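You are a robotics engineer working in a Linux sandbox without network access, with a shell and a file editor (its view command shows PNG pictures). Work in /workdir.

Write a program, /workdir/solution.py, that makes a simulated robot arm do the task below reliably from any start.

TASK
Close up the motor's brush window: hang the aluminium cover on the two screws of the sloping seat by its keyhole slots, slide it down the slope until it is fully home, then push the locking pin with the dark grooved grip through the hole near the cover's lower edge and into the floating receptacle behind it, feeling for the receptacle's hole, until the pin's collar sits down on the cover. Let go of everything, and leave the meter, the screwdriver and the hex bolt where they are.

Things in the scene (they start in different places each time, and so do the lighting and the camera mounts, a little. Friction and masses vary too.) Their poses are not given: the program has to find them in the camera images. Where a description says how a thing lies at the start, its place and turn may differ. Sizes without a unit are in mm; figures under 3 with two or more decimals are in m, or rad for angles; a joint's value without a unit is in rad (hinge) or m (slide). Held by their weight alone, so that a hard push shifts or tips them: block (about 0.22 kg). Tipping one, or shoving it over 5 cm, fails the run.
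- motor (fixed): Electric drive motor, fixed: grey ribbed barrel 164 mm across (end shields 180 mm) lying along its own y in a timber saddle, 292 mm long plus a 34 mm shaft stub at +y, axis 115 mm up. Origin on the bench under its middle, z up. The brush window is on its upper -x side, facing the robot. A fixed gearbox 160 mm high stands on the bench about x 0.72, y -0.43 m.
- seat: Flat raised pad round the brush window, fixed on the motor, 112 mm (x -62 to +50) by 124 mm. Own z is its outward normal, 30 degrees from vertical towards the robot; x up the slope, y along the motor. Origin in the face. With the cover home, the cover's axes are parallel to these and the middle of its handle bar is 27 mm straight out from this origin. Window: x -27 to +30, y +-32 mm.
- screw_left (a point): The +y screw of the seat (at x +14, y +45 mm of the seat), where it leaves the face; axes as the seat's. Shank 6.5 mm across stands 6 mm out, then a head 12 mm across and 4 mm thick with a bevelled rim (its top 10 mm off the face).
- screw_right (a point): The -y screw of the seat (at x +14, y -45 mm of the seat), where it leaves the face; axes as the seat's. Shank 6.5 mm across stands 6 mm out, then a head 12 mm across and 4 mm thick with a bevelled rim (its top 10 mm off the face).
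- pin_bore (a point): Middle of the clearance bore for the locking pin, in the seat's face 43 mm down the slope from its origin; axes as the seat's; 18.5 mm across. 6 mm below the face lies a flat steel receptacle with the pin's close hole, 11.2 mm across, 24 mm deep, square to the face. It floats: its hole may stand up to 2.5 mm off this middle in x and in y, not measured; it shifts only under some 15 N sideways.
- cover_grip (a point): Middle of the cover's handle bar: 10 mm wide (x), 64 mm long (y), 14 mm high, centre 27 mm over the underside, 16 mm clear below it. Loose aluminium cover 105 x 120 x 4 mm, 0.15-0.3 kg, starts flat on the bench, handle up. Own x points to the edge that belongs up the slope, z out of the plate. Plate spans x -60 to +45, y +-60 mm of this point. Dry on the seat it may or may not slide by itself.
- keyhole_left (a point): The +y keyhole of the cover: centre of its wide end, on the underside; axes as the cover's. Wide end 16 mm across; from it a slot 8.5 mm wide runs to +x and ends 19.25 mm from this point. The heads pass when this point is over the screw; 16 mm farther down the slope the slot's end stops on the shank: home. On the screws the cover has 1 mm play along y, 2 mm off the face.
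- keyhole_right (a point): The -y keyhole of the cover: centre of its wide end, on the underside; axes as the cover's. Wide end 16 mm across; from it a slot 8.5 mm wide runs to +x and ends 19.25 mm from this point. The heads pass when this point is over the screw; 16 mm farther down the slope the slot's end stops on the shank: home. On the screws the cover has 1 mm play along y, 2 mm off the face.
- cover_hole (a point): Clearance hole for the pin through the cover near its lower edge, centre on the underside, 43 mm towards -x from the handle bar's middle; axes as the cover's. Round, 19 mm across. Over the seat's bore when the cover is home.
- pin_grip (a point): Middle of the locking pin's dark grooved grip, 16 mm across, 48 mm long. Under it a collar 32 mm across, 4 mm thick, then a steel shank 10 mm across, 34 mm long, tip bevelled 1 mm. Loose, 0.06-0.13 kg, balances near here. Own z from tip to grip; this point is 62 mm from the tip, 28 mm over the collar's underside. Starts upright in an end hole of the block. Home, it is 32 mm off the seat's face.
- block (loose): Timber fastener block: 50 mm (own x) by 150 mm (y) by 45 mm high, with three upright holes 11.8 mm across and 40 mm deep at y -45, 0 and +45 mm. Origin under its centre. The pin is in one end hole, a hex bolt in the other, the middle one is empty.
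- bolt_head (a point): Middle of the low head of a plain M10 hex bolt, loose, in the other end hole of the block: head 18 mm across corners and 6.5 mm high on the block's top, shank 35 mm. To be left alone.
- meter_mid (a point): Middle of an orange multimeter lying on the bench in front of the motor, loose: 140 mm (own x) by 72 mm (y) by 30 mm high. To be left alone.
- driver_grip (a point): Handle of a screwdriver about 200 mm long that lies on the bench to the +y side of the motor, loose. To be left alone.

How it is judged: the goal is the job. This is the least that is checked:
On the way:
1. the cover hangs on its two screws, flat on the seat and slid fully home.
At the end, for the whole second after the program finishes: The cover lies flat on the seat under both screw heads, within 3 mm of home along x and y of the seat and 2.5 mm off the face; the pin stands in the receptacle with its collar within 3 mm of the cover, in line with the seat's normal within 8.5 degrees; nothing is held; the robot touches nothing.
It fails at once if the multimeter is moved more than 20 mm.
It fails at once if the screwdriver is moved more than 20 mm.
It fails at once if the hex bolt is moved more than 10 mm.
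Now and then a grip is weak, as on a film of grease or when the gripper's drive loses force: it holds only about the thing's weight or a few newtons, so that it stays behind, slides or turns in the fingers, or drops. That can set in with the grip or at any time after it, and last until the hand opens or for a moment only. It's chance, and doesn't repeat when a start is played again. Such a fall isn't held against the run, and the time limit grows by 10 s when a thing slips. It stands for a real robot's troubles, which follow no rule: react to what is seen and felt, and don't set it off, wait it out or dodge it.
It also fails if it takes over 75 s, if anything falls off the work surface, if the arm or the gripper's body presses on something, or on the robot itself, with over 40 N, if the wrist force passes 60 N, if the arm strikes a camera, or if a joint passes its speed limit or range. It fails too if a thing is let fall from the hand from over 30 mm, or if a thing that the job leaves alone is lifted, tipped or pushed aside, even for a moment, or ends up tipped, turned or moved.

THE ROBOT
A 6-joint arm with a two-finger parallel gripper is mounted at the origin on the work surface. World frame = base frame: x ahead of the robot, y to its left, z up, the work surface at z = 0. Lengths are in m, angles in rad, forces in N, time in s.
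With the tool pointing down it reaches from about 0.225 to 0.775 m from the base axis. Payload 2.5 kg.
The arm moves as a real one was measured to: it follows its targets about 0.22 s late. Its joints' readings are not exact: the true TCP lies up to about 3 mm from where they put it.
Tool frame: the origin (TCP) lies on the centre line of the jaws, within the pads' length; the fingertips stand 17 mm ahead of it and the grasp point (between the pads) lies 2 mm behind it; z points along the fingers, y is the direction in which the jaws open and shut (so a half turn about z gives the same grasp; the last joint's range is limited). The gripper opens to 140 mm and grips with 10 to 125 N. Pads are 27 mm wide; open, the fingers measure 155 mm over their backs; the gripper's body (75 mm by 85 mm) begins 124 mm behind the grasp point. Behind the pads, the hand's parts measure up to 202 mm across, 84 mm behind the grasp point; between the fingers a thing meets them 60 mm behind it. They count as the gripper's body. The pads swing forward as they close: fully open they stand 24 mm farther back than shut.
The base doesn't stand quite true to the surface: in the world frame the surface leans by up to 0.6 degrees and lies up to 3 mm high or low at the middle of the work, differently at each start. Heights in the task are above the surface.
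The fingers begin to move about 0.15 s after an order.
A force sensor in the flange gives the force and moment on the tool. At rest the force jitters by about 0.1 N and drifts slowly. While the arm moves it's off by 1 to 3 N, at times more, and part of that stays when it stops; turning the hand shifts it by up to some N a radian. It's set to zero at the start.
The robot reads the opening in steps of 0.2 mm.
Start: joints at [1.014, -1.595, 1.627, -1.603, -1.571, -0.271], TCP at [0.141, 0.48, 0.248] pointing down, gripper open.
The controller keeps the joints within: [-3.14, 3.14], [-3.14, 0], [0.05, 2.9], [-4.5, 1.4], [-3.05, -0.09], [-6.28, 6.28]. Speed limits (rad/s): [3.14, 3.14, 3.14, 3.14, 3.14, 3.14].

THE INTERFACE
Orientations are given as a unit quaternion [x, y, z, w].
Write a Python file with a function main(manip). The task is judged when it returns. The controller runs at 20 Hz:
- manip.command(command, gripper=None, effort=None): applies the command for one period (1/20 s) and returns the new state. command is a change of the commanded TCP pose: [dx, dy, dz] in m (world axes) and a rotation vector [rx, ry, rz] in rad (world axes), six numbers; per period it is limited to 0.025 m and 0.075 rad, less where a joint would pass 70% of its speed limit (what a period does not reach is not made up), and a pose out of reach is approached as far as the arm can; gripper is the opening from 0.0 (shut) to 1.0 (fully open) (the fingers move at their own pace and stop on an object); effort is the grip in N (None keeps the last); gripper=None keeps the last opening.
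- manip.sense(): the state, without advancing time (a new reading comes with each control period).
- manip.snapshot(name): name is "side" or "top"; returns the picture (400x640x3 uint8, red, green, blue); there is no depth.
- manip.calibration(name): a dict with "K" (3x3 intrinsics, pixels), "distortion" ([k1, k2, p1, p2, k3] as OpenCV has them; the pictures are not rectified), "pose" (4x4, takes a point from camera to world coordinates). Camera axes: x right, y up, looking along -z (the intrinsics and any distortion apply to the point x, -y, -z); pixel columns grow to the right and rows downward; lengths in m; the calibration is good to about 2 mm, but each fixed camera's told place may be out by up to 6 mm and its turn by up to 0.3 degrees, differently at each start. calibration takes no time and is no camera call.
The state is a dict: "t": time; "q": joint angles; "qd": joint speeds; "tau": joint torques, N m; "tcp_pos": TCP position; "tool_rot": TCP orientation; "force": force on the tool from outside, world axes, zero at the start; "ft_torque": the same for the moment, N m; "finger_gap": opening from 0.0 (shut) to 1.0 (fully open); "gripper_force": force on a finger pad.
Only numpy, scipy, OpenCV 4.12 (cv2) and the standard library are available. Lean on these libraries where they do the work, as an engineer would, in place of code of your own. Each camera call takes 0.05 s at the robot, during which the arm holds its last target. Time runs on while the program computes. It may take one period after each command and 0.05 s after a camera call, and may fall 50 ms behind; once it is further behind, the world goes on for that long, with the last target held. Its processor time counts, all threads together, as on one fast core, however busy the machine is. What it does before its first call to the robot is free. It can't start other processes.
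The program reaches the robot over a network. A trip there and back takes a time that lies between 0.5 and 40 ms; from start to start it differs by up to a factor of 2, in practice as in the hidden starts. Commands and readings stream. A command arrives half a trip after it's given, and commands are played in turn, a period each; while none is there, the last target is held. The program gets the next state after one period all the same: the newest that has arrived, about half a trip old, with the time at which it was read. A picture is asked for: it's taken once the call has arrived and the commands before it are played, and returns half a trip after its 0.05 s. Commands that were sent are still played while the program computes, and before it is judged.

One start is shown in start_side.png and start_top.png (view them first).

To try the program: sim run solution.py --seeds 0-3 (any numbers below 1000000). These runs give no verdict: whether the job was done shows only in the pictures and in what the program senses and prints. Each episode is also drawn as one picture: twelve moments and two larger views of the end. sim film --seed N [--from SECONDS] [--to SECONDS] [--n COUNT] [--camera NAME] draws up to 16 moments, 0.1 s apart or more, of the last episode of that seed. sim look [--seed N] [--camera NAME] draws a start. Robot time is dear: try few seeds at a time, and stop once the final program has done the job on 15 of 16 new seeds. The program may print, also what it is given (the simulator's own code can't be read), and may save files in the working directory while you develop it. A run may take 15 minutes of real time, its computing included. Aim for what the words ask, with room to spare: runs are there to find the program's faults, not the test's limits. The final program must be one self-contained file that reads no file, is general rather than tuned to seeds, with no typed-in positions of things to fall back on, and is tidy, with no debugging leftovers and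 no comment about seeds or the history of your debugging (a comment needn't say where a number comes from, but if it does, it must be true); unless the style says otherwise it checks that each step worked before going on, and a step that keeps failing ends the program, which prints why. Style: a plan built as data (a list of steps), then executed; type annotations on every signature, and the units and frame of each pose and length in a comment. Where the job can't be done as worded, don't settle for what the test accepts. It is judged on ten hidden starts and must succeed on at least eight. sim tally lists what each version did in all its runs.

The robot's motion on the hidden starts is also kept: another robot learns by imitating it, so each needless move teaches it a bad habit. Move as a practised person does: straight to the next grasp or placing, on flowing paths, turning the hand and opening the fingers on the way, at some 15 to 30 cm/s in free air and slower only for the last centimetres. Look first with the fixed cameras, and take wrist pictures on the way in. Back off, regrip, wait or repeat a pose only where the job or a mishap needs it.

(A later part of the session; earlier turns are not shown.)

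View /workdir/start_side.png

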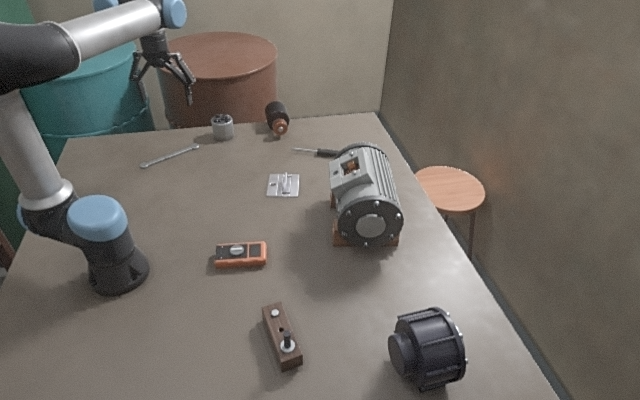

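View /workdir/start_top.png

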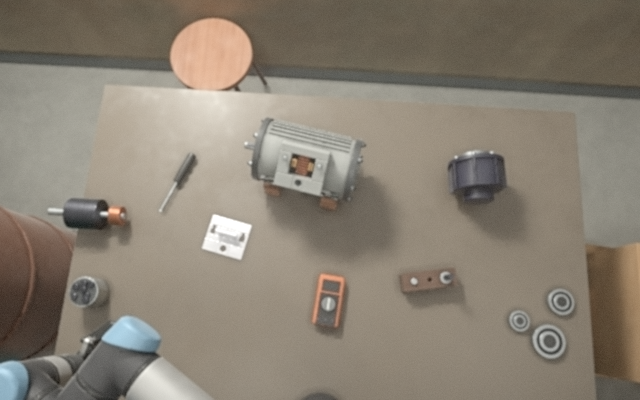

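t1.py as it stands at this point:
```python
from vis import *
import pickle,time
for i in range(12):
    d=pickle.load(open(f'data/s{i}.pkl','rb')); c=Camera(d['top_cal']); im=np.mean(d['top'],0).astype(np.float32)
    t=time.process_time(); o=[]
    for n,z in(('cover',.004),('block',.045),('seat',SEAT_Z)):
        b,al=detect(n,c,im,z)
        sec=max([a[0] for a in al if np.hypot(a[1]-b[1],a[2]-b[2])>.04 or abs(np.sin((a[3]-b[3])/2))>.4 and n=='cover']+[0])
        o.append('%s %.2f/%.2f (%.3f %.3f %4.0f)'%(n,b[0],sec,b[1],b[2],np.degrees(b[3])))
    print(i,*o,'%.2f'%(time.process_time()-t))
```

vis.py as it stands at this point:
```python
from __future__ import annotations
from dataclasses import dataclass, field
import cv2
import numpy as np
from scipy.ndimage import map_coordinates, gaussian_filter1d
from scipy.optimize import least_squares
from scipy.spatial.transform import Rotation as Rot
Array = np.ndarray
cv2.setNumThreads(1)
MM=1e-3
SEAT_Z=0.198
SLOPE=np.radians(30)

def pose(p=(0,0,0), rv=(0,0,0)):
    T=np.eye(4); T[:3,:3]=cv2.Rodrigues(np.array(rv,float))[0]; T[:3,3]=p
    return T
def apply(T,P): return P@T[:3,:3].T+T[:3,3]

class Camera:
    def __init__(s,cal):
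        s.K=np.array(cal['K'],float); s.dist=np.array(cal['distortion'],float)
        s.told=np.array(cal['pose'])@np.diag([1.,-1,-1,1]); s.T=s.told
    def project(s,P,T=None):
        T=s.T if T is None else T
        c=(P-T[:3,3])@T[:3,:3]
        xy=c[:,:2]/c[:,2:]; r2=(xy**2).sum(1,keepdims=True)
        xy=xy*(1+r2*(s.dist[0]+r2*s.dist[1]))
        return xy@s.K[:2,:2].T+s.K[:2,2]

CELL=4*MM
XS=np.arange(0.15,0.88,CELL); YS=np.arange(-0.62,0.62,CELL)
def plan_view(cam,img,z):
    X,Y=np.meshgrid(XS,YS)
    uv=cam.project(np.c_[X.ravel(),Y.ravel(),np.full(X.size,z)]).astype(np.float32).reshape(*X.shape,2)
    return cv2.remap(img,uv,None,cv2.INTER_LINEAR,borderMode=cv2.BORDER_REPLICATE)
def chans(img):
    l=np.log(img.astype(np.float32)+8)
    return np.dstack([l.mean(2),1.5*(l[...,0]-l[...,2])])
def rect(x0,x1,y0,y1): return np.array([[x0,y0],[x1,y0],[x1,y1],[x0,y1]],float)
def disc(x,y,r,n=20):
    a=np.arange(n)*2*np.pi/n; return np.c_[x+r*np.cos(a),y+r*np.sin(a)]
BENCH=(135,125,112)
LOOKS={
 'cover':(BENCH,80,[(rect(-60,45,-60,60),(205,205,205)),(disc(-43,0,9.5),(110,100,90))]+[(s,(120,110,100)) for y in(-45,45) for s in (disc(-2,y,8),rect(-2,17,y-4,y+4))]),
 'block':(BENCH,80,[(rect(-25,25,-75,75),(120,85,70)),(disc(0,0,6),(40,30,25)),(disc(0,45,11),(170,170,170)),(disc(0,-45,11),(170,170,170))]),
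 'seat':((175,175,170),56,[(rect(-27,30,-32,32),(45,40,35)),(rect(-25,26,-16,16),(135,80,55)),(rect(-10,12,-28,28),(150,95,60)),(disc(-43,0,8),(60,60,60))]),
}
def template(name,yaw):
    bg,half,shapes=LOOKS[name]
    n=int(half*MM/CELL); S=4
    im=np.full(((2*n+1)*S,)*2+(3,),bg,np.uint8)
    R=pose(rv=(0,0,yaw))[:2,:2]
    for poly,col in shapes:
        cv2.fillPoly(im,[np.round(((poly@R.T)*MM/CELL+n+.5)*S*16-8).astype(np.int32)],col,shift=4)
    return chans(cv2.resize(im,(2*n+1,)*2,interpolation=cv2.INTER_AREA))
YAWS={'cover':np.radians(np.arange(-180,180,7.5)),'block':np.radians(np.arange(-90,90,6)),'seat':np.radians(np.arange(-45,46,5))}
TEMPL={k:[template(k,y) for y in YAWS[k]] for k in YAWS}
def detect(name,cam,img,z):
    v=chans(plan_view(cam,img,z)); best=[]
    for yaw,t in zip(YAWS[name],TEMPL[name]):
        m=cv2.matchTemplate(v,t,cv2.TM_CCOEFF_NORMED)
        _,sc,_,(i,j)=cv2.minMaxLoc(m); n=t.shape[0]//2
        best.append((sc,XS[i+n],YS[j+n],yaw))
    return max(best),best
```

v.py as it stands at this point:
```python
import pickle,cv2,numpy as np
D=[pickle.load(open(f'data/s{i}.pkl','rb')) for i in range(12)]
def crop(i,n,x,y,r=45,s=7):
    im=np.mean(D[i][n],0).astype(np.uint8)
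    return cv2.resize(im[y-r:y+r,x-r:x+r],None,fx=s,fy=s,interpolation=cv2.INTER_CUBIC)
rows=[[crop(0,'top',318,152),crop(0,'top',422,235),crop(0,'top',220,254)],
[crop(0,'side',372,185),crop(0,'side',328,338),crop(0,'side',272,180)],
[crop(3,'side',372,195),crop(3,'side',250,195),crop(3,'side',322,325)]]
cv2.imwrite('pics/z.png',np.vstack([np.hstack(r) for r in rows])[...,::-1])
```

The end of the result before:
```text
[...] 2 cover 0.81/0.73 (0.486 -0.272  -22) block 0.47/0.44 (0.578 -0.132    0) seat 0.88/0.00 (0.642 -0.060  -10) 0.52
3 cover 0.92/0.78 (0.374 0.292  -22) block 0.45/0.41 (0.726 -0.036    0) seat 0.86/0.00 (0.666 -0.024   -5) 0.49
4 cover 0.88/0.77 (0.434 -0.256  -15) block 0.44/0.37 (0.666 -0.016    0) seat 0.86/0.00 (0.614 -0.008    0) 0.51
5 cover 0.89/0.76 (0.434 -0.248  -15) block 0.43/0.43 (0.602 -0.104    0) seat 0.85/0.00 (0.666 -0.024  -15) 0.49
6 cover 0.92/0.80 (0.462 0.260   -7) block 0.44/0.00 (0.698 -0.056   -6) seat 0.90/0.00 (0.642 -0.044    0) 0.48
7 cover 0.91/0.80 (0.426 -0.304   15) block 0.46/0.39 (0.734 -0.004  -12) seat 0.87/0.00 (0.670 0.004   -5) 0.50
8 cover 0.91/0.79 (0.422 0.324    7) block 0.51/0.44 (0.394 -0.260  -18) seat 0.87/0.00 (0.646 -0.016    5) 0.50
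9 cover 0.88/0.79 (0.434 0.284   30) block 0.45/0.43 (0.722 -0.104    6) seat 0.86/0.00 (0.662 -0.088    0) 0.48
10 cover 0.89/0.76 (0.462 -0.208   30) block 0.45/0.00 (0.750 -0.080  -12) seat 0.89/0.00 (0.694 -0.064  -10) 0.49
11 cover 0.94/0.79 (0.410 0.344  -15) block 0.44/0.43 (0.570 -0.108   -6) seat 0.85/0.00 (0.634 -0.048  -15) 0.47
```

```bash
cd /workdir; sed -i 's/1.5\*(l\[...,0\]-l\[...,2\])/4*(l[...,0]-l[...,1])/; s/.block.:(BENCH,80/"block":(BENCH,92/' vis.py; python3 t1.py; python3 -c "
import pickle,numpy as np
for i,p in((0,(250,232)),(1,(236,216)),(6,(268,402))):
  d=pickle.load(open(f'data/s{i}.pkl','rb'));im=np.mean(d['top'],0);print(im[p],im[p[0]+30,p[1]])"
```

```text
0 cover 0.84/0.76 (0.490 -0.280   -7) block 0.55/0.42 (0.442 0.304    6) seat 0.89/0.00 (0.678 0.016   10) 0.52
1 cover 0.90/0.77 (0.442 -0.244    7) block 0.61/0.46 (0.482 0.280  -24) seat 0.91/0.00 (0.650 0.028  -10) 0.49
2 cover 0.81/0.74 (0.486 -0.272  -22) block 0.55/0.46 (0.478 0.280  -12) seat 0.91/0.00 (0.642 -0.060  -10) 0.61
3 cover 0.91/0.78 (0.374 0.292  -22) block 0.53/0.41 (0.470 -0.260    0) seat 0.88/0.00 (0.666 -0.024   -5) 0.64
4 cover 0.88/0.77 (0.434 -0.256  -15) block 0.62/0.41 (0.458 0.240   -6) seat 0.89/0.00 (0.614 -0.008    0) 0.51
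5 cover 0.88/0.74 (0.434 -0.248  -15) block 0.57/0.42 (0.410 0.264    0) seat 0.88/0.00 (0.666 -0.024  -15) 0.50
6 cover 0.92/0.80 (0.462 0.260   -7) block 0.64/0.42 (0.410 -0.252   18) seat 0.91/0.00 (0.642 -0.044    0) 0.50
7 cover 0.91/0.80 (0.426 -0.304   15) block 0.62/0.44 (0.410 0.344    0) seat 0.89/0.00 (0.670 0.004   -5) 0.52
8 cover 0.90/0.80 (0.422 0.324    7) block 0.70/0.42 (0.394 -0.264  -18) seat 0.90/0.00 (0.646 -0.016    5) 0.51
9 cover 0.87/0.79 (0.434 0.284   30) block 0.65/0.41 (0.386 -0.240  -12) seat 0.88/0.00 (0.662 -0.084    5) 0.51
10 cover 0.88/0.76 (0.462 -0.208   30) block 0.59/0.45 (0.438 0.264   -6) seat 0.91/0.00 (0.694 -0.064  -10) 0.52
11 cover 0.93/0.79 (0.410 0.344  -15) block 0.44/0.00 (0.690 -0.060  -12) seat 0.88/0.00 (0.634 -0.048  -15) 0.50
[165.         157.66666667 149.66666667] [151.33333333 142.33333333 127.33333333]
[132.66666667 106.          90.66666667] [118.33333333 110.          97.66666667]
[111.          91.66666667  79.        ] [100.33333333  92.66666667  82.33333333]
```

```bash
cd /workdir; cat > v.py <<'E'
from vis import *
import pickle
o=[]
for i in (0,3,11,6):
    d=pickle.load(open(f'data/s{i}.pkl','rb')); c=Camera(d['top_cal']); im=np.mean(d['top'],0).astype(np.float32)
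    p=plan_view(c,im,.045); v=chans(p); v-=np.median(v,(0,1))
    o.append(np.vstack([p,np.repeat(128+v[...,:1]*100,3,2),np.repeat(128+v[...,1:]*100,3,2)]))
cv2.imwrite('pics/z.png',cv2.resize(np.hstack(o).clip(0,255).astype(np.uint8)[...,::-1],None,fx=2,fy=2))
E
python3 v.py
```

View /workdir/pics/z.png

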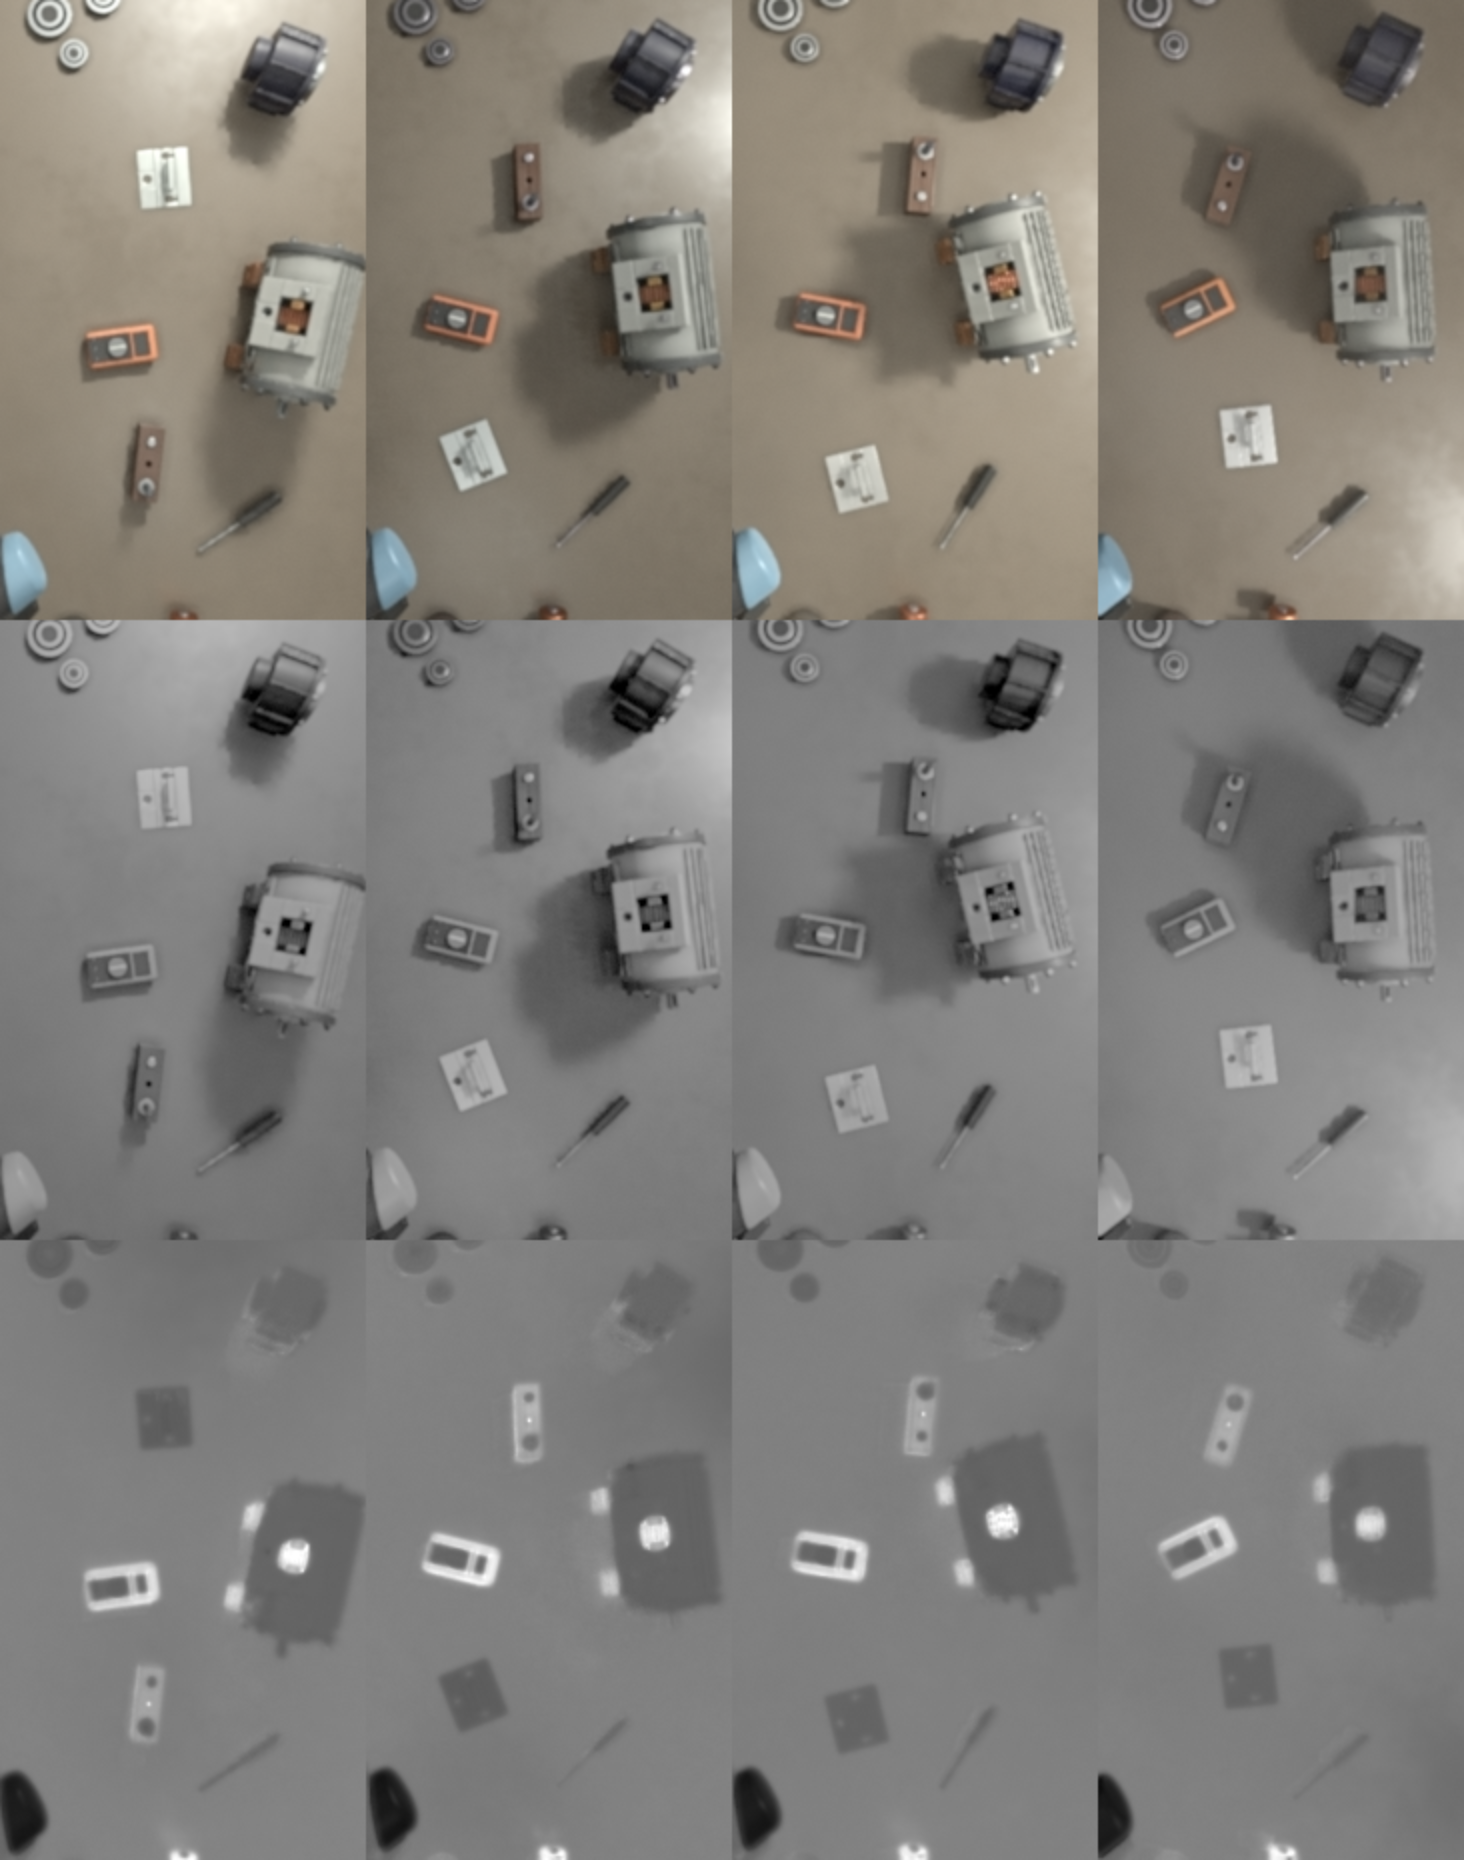

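```bash
cd /workdir; python3 - <<'E'
s=open('vis.py').read()
s=s.replace("(disc(0,0,6),(40,30,25)),(disc(0,45,11),(170,170,170)),(disc(0,-45,11),(170,170,170))","(disc(0,45,16),(170,170,170)),(disc(0,-45,9),(170,170,170))")
s=s.replace("np.arange(-90,90,6)","np.arange(-180,180,7.5)")
s=s.replace("    return chans(cv2.resize(im,(2*n+1,)*2,interpolation=cv2.INTER_AREA))","    return pick(name,chans(cv2.resize(im,(2*n+1,)*2,interpolation=cv2.INTER_AREA)))")
s=s.replace("v=chans(plan_view(cam,img,z))","v=pick(name,chans(plan_view(cam,img,z)))")
s=s.replace("def rect(","def pick(name,v): return np.ascontiguousarray(v[...,1]) if name=='block' else v\ndef rect(")
s+='''
# edges: rows of [x y z  nx ny nz (towards the darker side, in the face)  tx ty tz]
def line(a,b,z,dark,step=5):
    a,b=np.array(a,float),np.array(b,float); L=np.linalg.norm(b-a); t=(b-a)/L
    s=np.linspace(4,L-4,max(2,int((L-8)/step)+1))[:,None]
    return np.c_[a+s*t,np.full(len(s),z)]*MM, np.tile([*dark,0],(len(s),1))*1., np.tile([*t,0],(len(s),1))
def box(x0,x1,y0,y1,z,sg):
    return [line((x0,y0),(x0,y1),z,(-sg,0)),line((x1,y0),(x1,y1),z,(sg,0)),line((x0,y0),(x1,y0),z,(0,-sg)),line((x0,y1),(x1,y1),z,(0,sg))]
def ring(x,y,r,z,sg,n=16):
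    a=np.arange(n)*2*np.pi/n; d=np.c_[np.cos(a),np.sin(a),0*a]
    return [((d*r+[x,y,z])*MM,sg*d,np.cross([0,0,1],d))]
def cat(L): return [np.vstack(c) for c in zip(*L)]
EDGES={'cover':cat(box(-60,45,-60,60,3,1)+ring(-43,0,9.5,3,-1)),
 'seat':cat(box(-27,30,-32,32,0,-1)+ring(-43,0,9.25,0,-1)+[line((-62,-62),(-62,62),0,(-1,0))]),
 'block':cat(ring(0,45,16,48,1,24)+ring(0,0,5.9,45,-1,10)+ring(0,-45,8.4,50,1,12))}
def measure(cam,gray,T,E,reach):
    P,N,Tn=E; W=apply(T,P); uv=cam.project(W)
    t=cam.project(apply(T,P+Tn*MM))-uv; n=np.c_[-t[:,1],t[:,0]]; n/=np.linalg.norm(n,axis=1,keepdims=True)
    n*=np.sign(((cam.project(apply(T,P+N*MM))-uv)*n).sum(1))[:,None]
    s=np.arange(-reach-1,reach+1.01,.25)
    g=(uv[:,None]+s[None,:,None]*n[:,None]).astype(np.float32)
    prof=map_coordinates(gray,[g[...,1],g[...,0]],order=1,mode='nearest')
    d=-gaussian_filter1d(prof,2.4,axis=1,order=1)*4/(prof.mean(1,keepdims=True)+10)
    k=np.argmax(d[:,4:-4],1)+4; i=np.arange(len(k)); a,b,c=d[i,k-1],d[i,k],d[i,k+1]
    ok=(b>.05)&(b>=a)&(b>=c)
    off=s[k]+.25*.5*(a-c)/np.minimum(a-2*b+c,-1e-9)
    return P[ok],n[ok],(uv+off[:,None]*n)[ok],np.minimum(b[ok]/.15,1)
def shift_search(cam,gray,T,E,reach):
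    P,N,Tn=E; uv=cam.project(apply(T,P))
    t=cam.project(apply(T,P+Tn*MM))-uv; n=np.c_[-t[:,1],t[:,0]]; n/=np.linalg.norm(n,axis=1,keepdims=True)
    n*=np.sign(((cam.project(apply(T,P+N*MM))-uv)*n).sum(1))[:,None]
    r=np.arange(-reach,reach+.1,1.); S=np.stack(np.meshgrid(r,r),-1).reshape(-1,1,2)
    f=lambda q: map_coordinates(gray,[q[...,1],q[...,0]],order=1,mode='nearest')
    a,b=f(uv+S-n),f(uv+S+n)
    return S[:,0],np.clip((a-b)/(a+b+20),-.15,.15).mean(1)
def obj_pose(name,b,o,sz):
    B=pose((.5,0,b[0]),(b[1],b[2],0))@pose((o[0]-.5,o[1],0),(0,0,o[2]))
    return B@pose((0,0,sz),(0,-SLOPE,0)) if name=='seat' else B
def survey(cams,imgs,free_z=False):
    names=['cover','block','seat']
    det=[detect(n,cams[0],imgs[0],z)[0] for n,z in zip(names,(.004,.045,SEAT_Z))]
    x=np.r_[np.zeros(16),np.ravel([d[1:] for d in det])]
    sig=np.r_[np.tile([3*MM]*3+[.002]*3,2),2*MM,.005,.005,.03 if free_z else 1e-4]
    gray=[im.mean(2) for im in imgs]
    def un(x):
        return [c.told@pose(x[6*i:6*i+3],x[6*i+3:6*i+6]) for i,c in enumerate(cams)],[obj_pose(n,x[12:15],x[16+3*i:19+3*i],SEAT_Z+x[15]) for i,n in enumerate(names)]
    def res(x,obs,raw=False):
        C,O=un(x)
        r=[((cams[ci].project(apply(O[oi],P),C[ci])-m)*n).sum(1)*(1 if raw else w/.5) for ci,oi,P,n,m,w in obs]
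        if raw: return r
        r=np.concatenate(r)
        return np.r_[r/(1+(r/1.)**2)**.25,x[:16]/sig,(x[16:]-x0[16:])*10]
    x0=x.copy()
    for it,reach in enumerate((3,2.5,2,1.5,1.25)):
        C,O=un(x); obs=[]
        for ci,c in enumerate(cams):
            c.T=C[ci]
            if it==0 and ci==1: continue
            for oi,n in enumerate(names):
                if it==1 and ci==1:
                    S,sc=shift_search(c,gray[ci],O[oi],EDGES[n],9); sh=S[np.argmax(sc)]
                    K=c.K.copy(); c.K[:2,2]+=sh
                    obs.append((ci,oi,*measure(c,gray[ci],O[oi],EDGES[n],1.5))); c.K=K
                else: obs.append((ci,oi,*measure(c,gray[ci],O[oi],EDGES[n],reach)))
        sol=least_squares(res,x,args=(obs,),x_scale=np.r_[sig,[MM,MM,.01]*3],max_nfev=6); x=sol.x
    C,O=un(x)
    for c,T in zip(cams,C): c.T=T
    return x,dict(zip(names,O)),obs,res(x,obs,True),det
def draw(cam,img,T,name,ob=None,r=36,s=8):
    c=cam.project(T[None,:3,3])[0].astype(int)
    im=cv2.warpAffine(img.astype(np.uint8),np.array([[s,0,-s*(c[0]-r)],[0,s,-s*(c[1]-r)]],float),(2*r*s,)*2,flags=cv2.INTER_CUBIC)
    for p in cam.project(apply(T,EDGES[name][0])): cv2.circle(im,tuple(np.round((p-c+r)*s).astype(int)),2,(0,255,0),-1)
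    if ob is not None:
        for p in ob: cv2.circle(im,tuple(np.round((p-c+r)*s).astype(int)),1,(255,0,0),-1)
    return im
'''
open('vis.py','w').write(s)
E
cat > t2.py <<'E'
from vis import *
import pickle,time
np.set_printoptions(precision=1,suppress=True,linewidth=200)
rows=[]
for i in range(12):
    d=pickle.load(open(f'data/s{i}.pkl','rb')); cams=[Camera(d[n+'_cal']) for n in('top','side')]; imgs=[np.mean(d[n][:2],0).astype(np.float32) for n in('top','side')]
    t=time.process_time()
    x,O,obs,r,det=survey(cams,imgs,True)
    print(i,'%.2f'%(time.process_time()-t),np.array([q[0]*100 for q in det]),x[:16]*1e3,np.array([np.median(abs(q))*10 for q in r]),[len(q) for q in r])
    if i in(0,3,6):
      for ci in (0,1): rows.append(np.hstack([draw(cams[ci],imgs[ci],O[n],n,obs[ci*3+k][4],s=6) for k,n in enumerate(O)]))
cv2.imwrite('pics/z.png',np.vstack([np.hstack(rows[k:k+2]) for k in (0,2,4)])[...,::-1])
E
python3 t2.py
```

View /workdir/pics/z.png

```text
0 1.77 [84.  83.2 88.7] [ 3.2 -2.9 -1.9  0.5  1.4  0.8 -3.  -3.3  0.8  1.5 -0.9 -1.8 -2.   0.1  4.9  9.7] [1.7 2.2 4.  2.3 2.4 2.4] [102, 45, 84, 102, 40, 83]
1 1.60 [90.2 87.4 90.8] [ 1.9  2.8  4.  -1.4  1.3  2.5  1.5 -0.3  2.5  1.  -1.5 -1.   2.6 -6.8 -3.7 12.5] [ 2.2  3.3  3.8  1.5 10.7  3.4] [102, 43, 84, 102, 12, 80]
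2 1.63 [81.4 87.5 90.6] [ 0.5  0.5  0.2 -0.2  0.4 -1.6  0.4  1.7  2.2 -0.5  0.8  1.6  1.4  0.1 -4.6  8.4] [1.5 2.4 3.6 1.5 2.8 3.5] [102, 42, 81, 102, 41, 81]
3 1.64 [91.3 84.6 87.9] [ 0.1 -1.4 -4.9 -0.3  0.7 -2.2 -0.2  2.3  2.  -1.1  1.6  1.1 -0.9  6.8 -4.8  7.6] [1.1 1.7 2.4 2.2 1.3 2.2] [102, 42, 79, 102, 43, 75]
4 1.51 [87.5 88.3 89.3] [-1.4 -0.1  0.9  0.5 -0.1  0.3  0.2 -1.4 -3.   1.5 -0.9  0.6 -1.  -3.5 -2.3 10.5] [0.9 1.8 3.1 0.8 1.8 3. ] [102, 41, 84, 102, 41, 83]
5 1.68 [88.  89.2 87.9] [ 1.5 -0.8 -0.2  0.4  0.2 -2.4 -1.   2.1  3.5 -0.4  1.1  1.9  1.6 -3.9 -1.7  7.3] [1.7 2.1 2.9 0.9 4.  3.5] [102, 42, 79, 102, 38, 73]
6 1.72 [91.6 90.1 91.2] [-2.6 -0.7  3.2 -0.1  0.3  2.5 -0.9  3.3 -0.9 -0.6 -2.7 -1.7  2.2  0.3 -2.9  7.9] [2.1 2.1 3.1 1.5 1.6 3.5] [102, 43, 82, 100, 44, 79]
7 1.56 [90.7 86.3 88.9] [ 0.   0.5 -1.8 -1.1  0.   0.7  0.9  2.   2.1 -1.  -0.1 -0.3  0.6 -1.3 -5.9 10.4] [2.7 2.1 3.4 0.6 3.1 3.6] [102, 41, 79, 102, 34, 79]
8 1.62 [89.8 90.2 89.5] [ 0.2  0.   3.4 -0.7  1.9 -1.3 -0.7  0.1  0.3  2.2  0.6  0.3  1.6 -0.4 -0.9  7.9] [3.  2.  3.4 1.1 1.8 2.4] [102, 44, 83, 98, 43, 82]
9 1.71 [87.5 87.1 87.8] [-1.2  2.2 -0.  -1.8  0.4 -2.1  2.3  0.5 -0.8  1.6  3.7 -0.1  0.2 -0.1  8.   9.2] [1.5 2.  2.8 3.3 1.9 2.4] [102, 42, 81, 96, 42, 84]
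10 1.72 [88.5 90.2 91.1] [-1.  -0.3 -1.  -0.6 -0.8 -1.1  0.1  3.8  1.9 -2.   1.3  0.2  1.4  1.1 -0.5  8.5] [3.5 2.2 4.1 0.7 3.9 2.7] [102, 44, 84, 102, 37, 80]
11 1.50 [93.3 80.6 88.4] [-0.1 -3.6 -0.7  0.1  0.6 -0.9 -3.3  2.3  1.   0.1 -0.7 -0.1  0.4 -1.4 -4.5  8.8] [2.1 2.3 4.  2.5 1.5 3.1] [102, 43, 81, 81, 43, 81]
```

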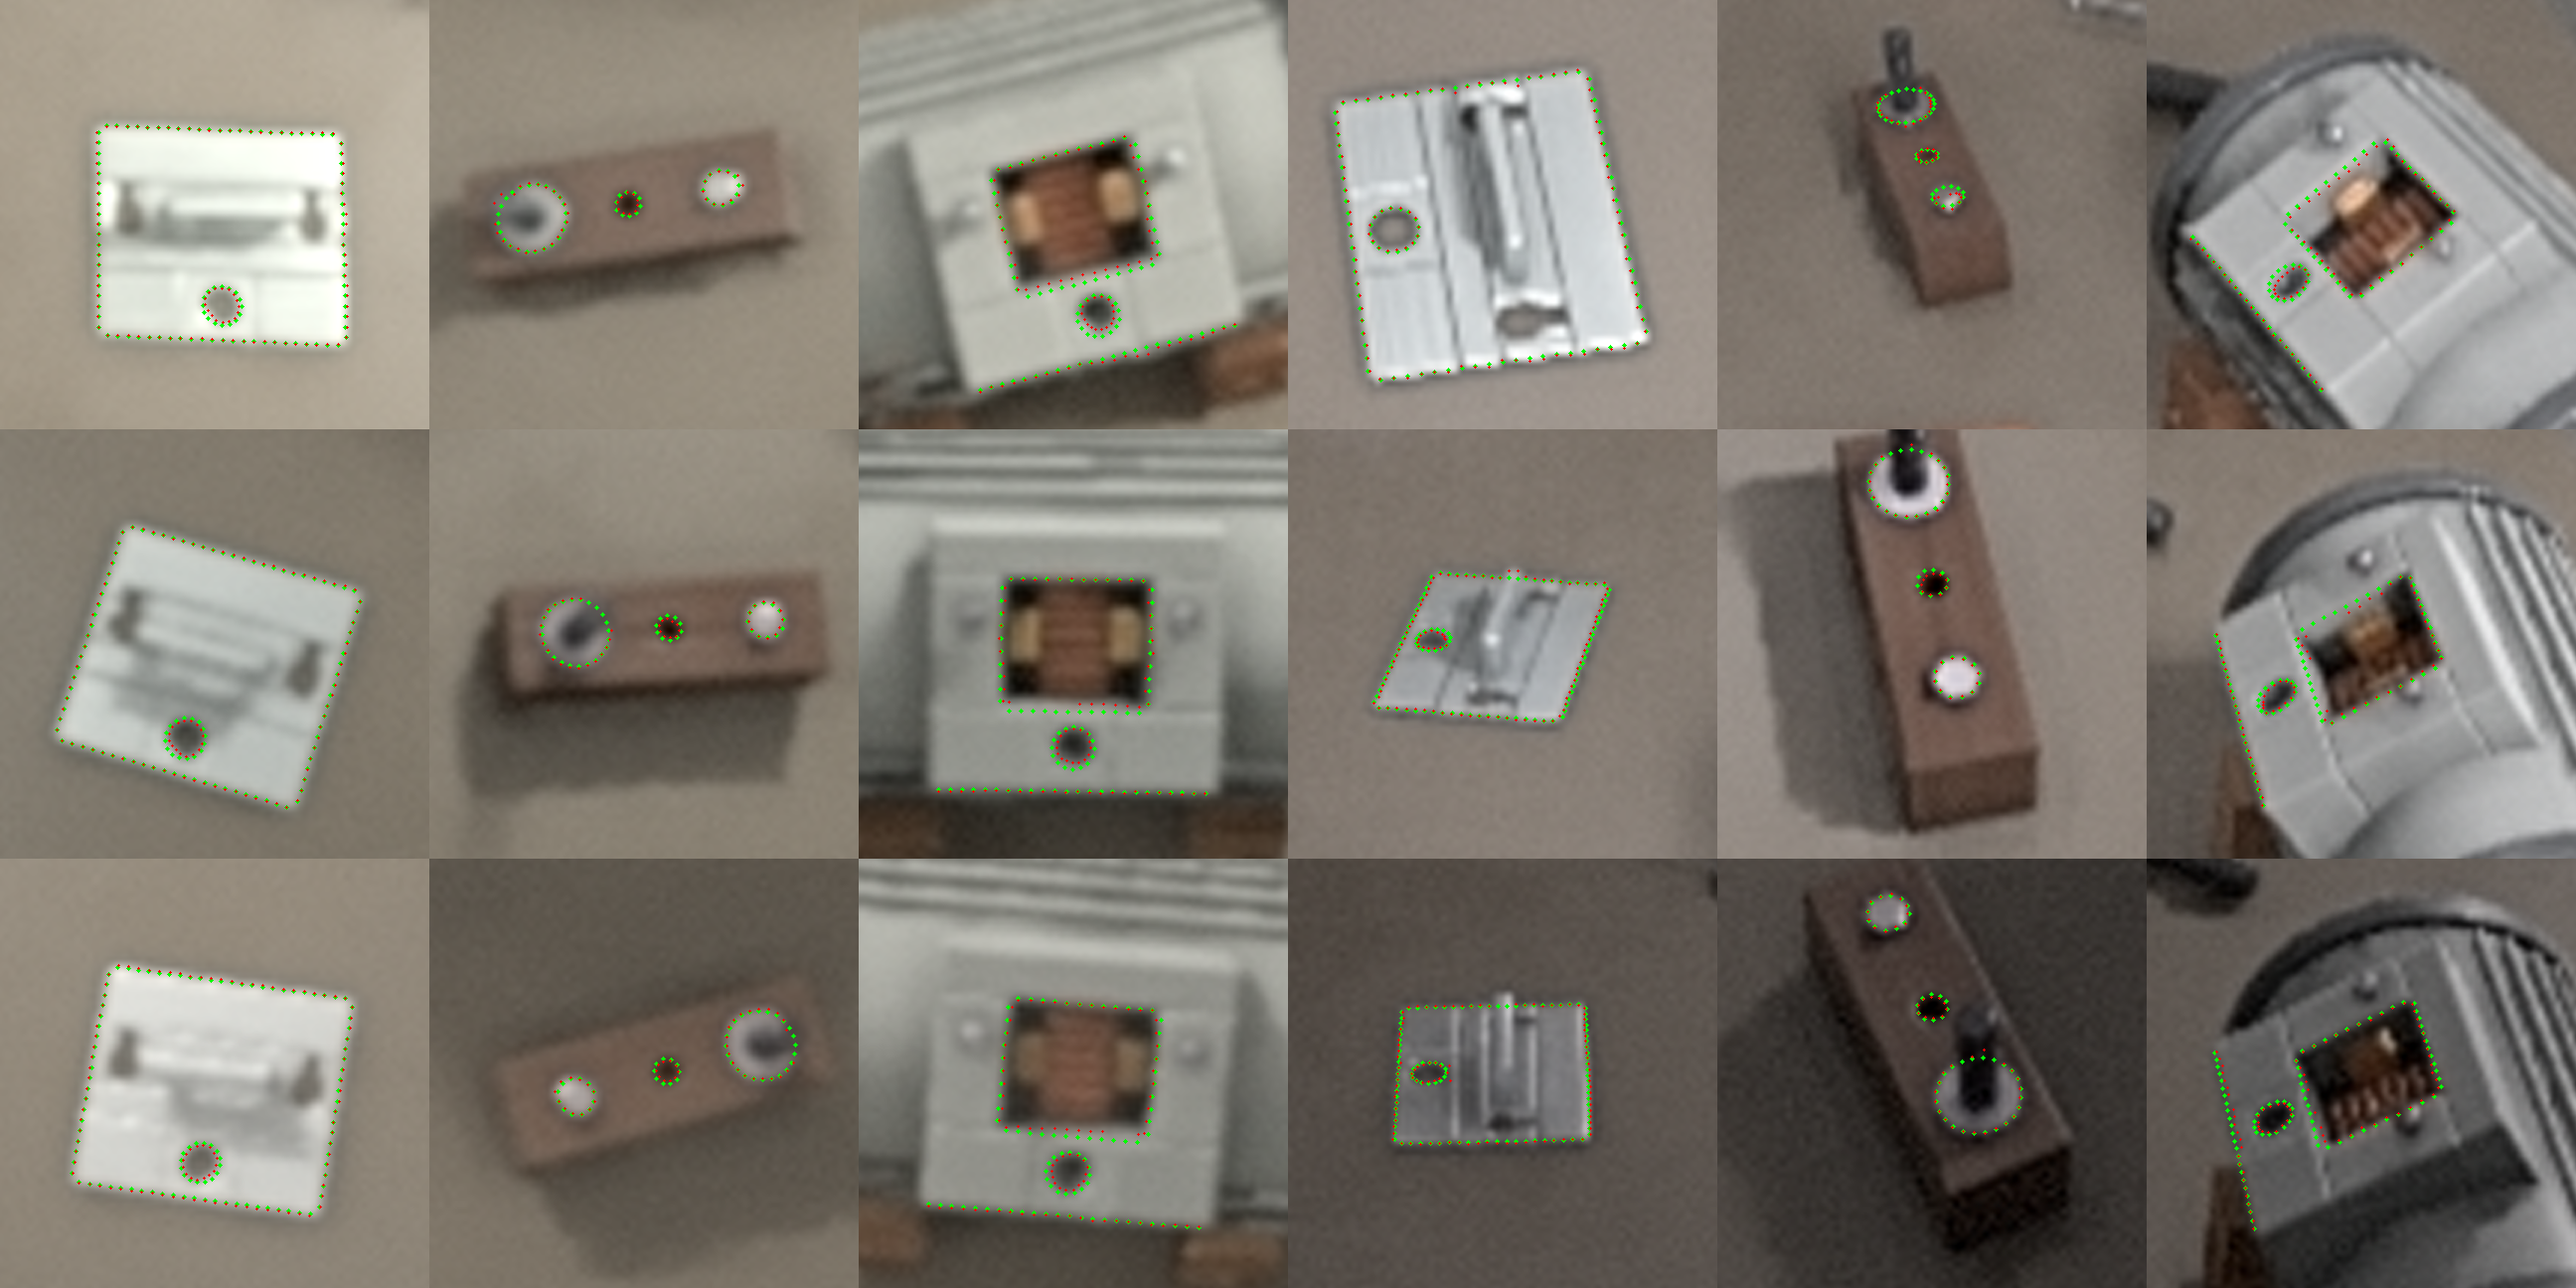

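```bash
cd /workdir; python3 - <<'E'
s=open('vis.py').read()
s=s.replace("SEAT_Z=0.198","SEAT_Z=0.2068")
s=s.replace("+ring(-43,0,9.25,0,-1)+[line","+[line")
s=s.replace("    ok=(b>.05)&(b>=a)&(b>=c)\n","""    ok=(b>.05)&(b>=a)&(b>=c)
    if E is EDGES['seat']:
        v=(cam.T[:3,3]-W)@T[:3,:3]; v/=np.linalg.norm(v,axis=1,keepdims=True)
        ok&=((v*N).sum(1)<.08)|(P[:,0]<-.05)
""")
s=s.replace("""                    S,sc=shift_search(c,gray[ci],O[oi],EDGES[n],9); sh=S[np.argmax(sc)]
""","""                    if oi==0:
                        q=[shift_search(c,gray[ci],O[k],EDGES[m],8) for k,m in enumerate(names)]; sh=q[0][0][np.argmax(sum(a[1] for a in q))]
""").replace("EDGES[n],1.5))); c.K=K","EDGES[n],2))); c.K=K")
open('vis.py','w').write(s)
E
python3 t2.py
cat > exp1_body.py <<'E'

import pickle,time
class Arm:
    def __init__(s,m):
        s.m=m; s.st=m.sense(); s.p=s.st['tcp_pos'].copy(); s.R=Rot.from_quat(s.st['tool_rot']); s.log=[]; s.tag=''; s.pics=[]
    def step(s,p=None,R=None,g=None,e=None):
        p=s.p if p is None else p; R=s.R if R is None else R
        s.st=s.m.command(np.r_[p-s.p,(R*s.R.inv()).as_rotvec()],g,e); s.p=p.copy(); s.R=R
        s.log.append(dict(s.st,cp=s.p,cR=s.R.as_quat(),tag=s.tag))
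    def wait(s,n,**k):
        for _ in range(n): s.step(**k)
    def fly(s,ctrl,R,v=.28,g=None):
        from scipy.interpolate import BPoly
        u=np.linspace(0,1,200); P=BPoly(np.array([s.p,*ctrl])[:,None],[0,1])(u)
        L=np.r_[0,np.cumsum(np.linalg.norm(np.diff(P,axis=0),axis=1))]
        T=L[-1]/v+.5; n=int(T*20)+1; t=(np.arange(n)+.5)/20; w=np.minimum(1,np.minimum(t,n/20-t)/.5); d=np.cumsum(w)/w.sum()
        R0=s.R; rv=(R*R0.inv()).as_rotvec()
        for f in d:
            a=np.clip((f-.1)/.75,0,1); a=a*a*(3-2*a)
            s.step(np.array([np.interp(f*L[-1],L,P[:,k]) for k in range(3)]),Rot.from_rotvec(rv*a)*R0,g)
    def pic(s):
        s.pics.append(dict(tag=s.tag,st=s.st,side=s.m.snapshot('side'),top=s.m.snapshot('top')))
def toolR(T): return Rot.from_matrix(np.c_[T[:3,1],T[:3,0],-T[:3,2]])
def main(m):
    cals=[m.calibration(n) for n in('top','side')]; cams=[Camera(c) for c in cals]
    imgs=[np.mean([m.snapshot(n) for _ in range(2)],0).astype(np.float32) for n in('top','side')]
    x,O,obs,r,det=survey(cams,imgs)
    a=Arm(m); C,S=O['cover'],O['seat']; up=np.array([0,0,1.]); n=S[:3,2]
    try:
        g=apply(C,np.array([0,0,.030]))
        a.tag='reach'; a.fly([(a.p+g)/2+up*.08,g+up*.17,g],toolR(C),g=.35); a.wait(6)
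        a.tag='close'; a.wait(20,g=0,e=60); a.pic()
        a.tag='lift'; a.fly([g+up*.08],a.R); a.wait(6); a.pic()
        h=apply(S,np.array([.016,0,.030+.025]))
        a.tag='carry'; a.fly([g+up*.25,h+n*.12,h],toolR(S)); a.wait(14); a.pic(); a.pic()
        a.tag='down'; f0=a.st['force']
        for i in range(120):
            a.step(a.p-n*.0004)
            if (a.st['force']-f0)@n>5: break
        a.tag='hold'; a.wait(15); a.pic()
        a.tag='back'
        for i in range(15): a.step(a.p+n*.0002)
        a.wait(10)
    finally:
        pickle.dump(dict(log=a.log,pics=a.pics,O=O,cals=cals,camT=[c.T for c in cams],imgs=imgs),open('data/e_%.2f.pkl'%time.time(),'wb'))
E
cat vis.py exp1_body.py > exp1.py; sim run exp1.py --seeds 0-0;sim run exp1.py --seeds 3-3; ls data
```

```text
0 1.36 [84.  83.2 88.6] [ 3.5 -2.9 -0.5  0.4  1.3  0.8 -3.3 -3.7  0.8  1.3 -0.8 -2.  -1.6  1.1  5.4  3.1] [1.7 2.2 1.4 2.3 2.5 1. ] [102, 45, 46, 102, 40, 45]
1 1.45 [90.2 87.4 90.9] [ 2.8  2.   3.1 -1.7  1.  -0.7  0.8  0.7  4.4 -0.6  1.3  0.2  3.   0.8 -2.7 -0.2] [3.  2.7 1.3 0.7 3.6 5.1] [102, 43, 46, 102, 36, 44]
2 1.90 [81.4 87.5 89.1] [ 0.6  0.7  0.9 -0.2  0.3 -1.6  0.3  1.4  2.1 -0.6  0.9  1.6  1.5  0.9 -4.3  0.1] [1.4 2.3 2.1 1.4 2.9 4.9] [102, 42, 56, 102, 41, 44]
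3 1.79 [91.3 84.6 87.7] [ 0.3 -1.4 -4.7 -0.3  0.7 -2.2 -0.3  2.2  2.2 -1.2  1.6  1.1 -0.8  6.9 -5.5 -0.6] [1.  1.7 1.  2.2 1.3 1.6] [102, 42, 56, 102, 43, 46]
4 1.81 [87.5 88.3 88.7] [-1.4  0.   1.7  0.5 -0.2  0.3  0.2 -1.8 -3.3  1.4 -0.9  0.7 -0.8 -2.3 -2.7  3.2] [0.9 1.9 1.5 0.9 1.7 2.2] [102, 41, 46, 102, 41, 46]
5 2.31 [88.  89.2 87.8] [  1.4   0.2   3.9   0.8  -0.1  -2.6  -1.    0.4   2.   -0.5   1.2   2.2   2.4   0.6   1.3 -13.6] [1.1 2.  1.8 0.9 4.1 2. ] [102, 42, 55, 102, 39, 25]
6 2.36 [91.6 90.1 90.4] [ -1.1  -0.3   5.2   0.1   0.1   2.7  -1.2   2.5   0.4  -1.1  -2.5  -2.    3.2   0.5   1.  -14.2] [1.6 2.1 2.1 1.2 1.6 2.4] [102, 43, 56, 100, 43, 38]
7 2.13 [90.7 86.3 89.4] [  0.6   1.4   1.9  -0.9  -0.1   0.6   0.7   0.7   1.8  -1.1   0.   -0.3   1.7   1.5  -2.3 -11.2] [2.1 1.8 2.7 0.7 2.9 2. ] [102, 41, 55, 102, 36, 35]
8 1.48 [89.8 90.2 89.8] [ 0.5  0.   4.1 -0.9  1.8 -1.3 -0.9 -0.2  0.4  2.   0.6  0.2  1.8  0.1 -1.7  0.6] [3.1 1.9 1.6 1.2 1.8 2.3] [102, 44, 45, 98, 43, 56]
9 1.51 [87.5 87.1 88.5] [-1.   2.2  0.4 -1.9  0.4 -2.1  2.1  0.4 -0.6  1.4  3.8 -0.2  0.4  0.2  8.2  2.1] [1.5 2.  1.7 3.4 1.9 2.3] [102, 42, 46, 96, 42, 58]
10 2.23 [88.5 90.2 91.6] [ -0.4   0.8   2.9  -0.1  -1.   -0.9   0.2   2.3   1.6  -2.3   1.2   0.3   2.6   4.    3.  -12.6] [2.9 2.  1.8 0.6 3.4 1.8] [102, 44, 56, 102, 37, 35]
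11 2.21 [93.3 80.6 88.8] [  0.1  -1.7   2.7   1.6  -0.2  -0.9  -2.3  -0.1  -0.6  -0.5  -0.8   0.9   0.8   2.4   0.8 -11. ] [1.8 2.5 2.1 2.7 1.4 2.2] [102, 42, 55, 82, 43, 33]
seed 0: ran (16.68 s, 0.66 s of it while the program computed)
  peaks (forces smoothed over 0.04 s; joint_speed as a share of its limit): {'wrist_N': 22.72, 'joint_speed': 0.38}
seed 0 drawn, picture: /workdir/pics/film_13_0.png
1 run
seed 3: ran (16.08 s, 0.31 s of it while the program computed)
  peaks (forces smoothed over 0.04 s; joint_speed as a share of its limit): {'wrist_N': 28.21, 'joint_speed': 0.3}
seed 3 drawn, picture: /workdir/pics/film_14_3.png
1 run
e_1799222780.58.pkl
e_1799222812.35.pkl
s0.pkl
s1.pkl
s10.pkl
s11.pkl
s2.pkl
s3.pkl
s4.pkl
s5.pkl
s6.pkl
s7.pkl
s8.pkl
s9.pkl
```

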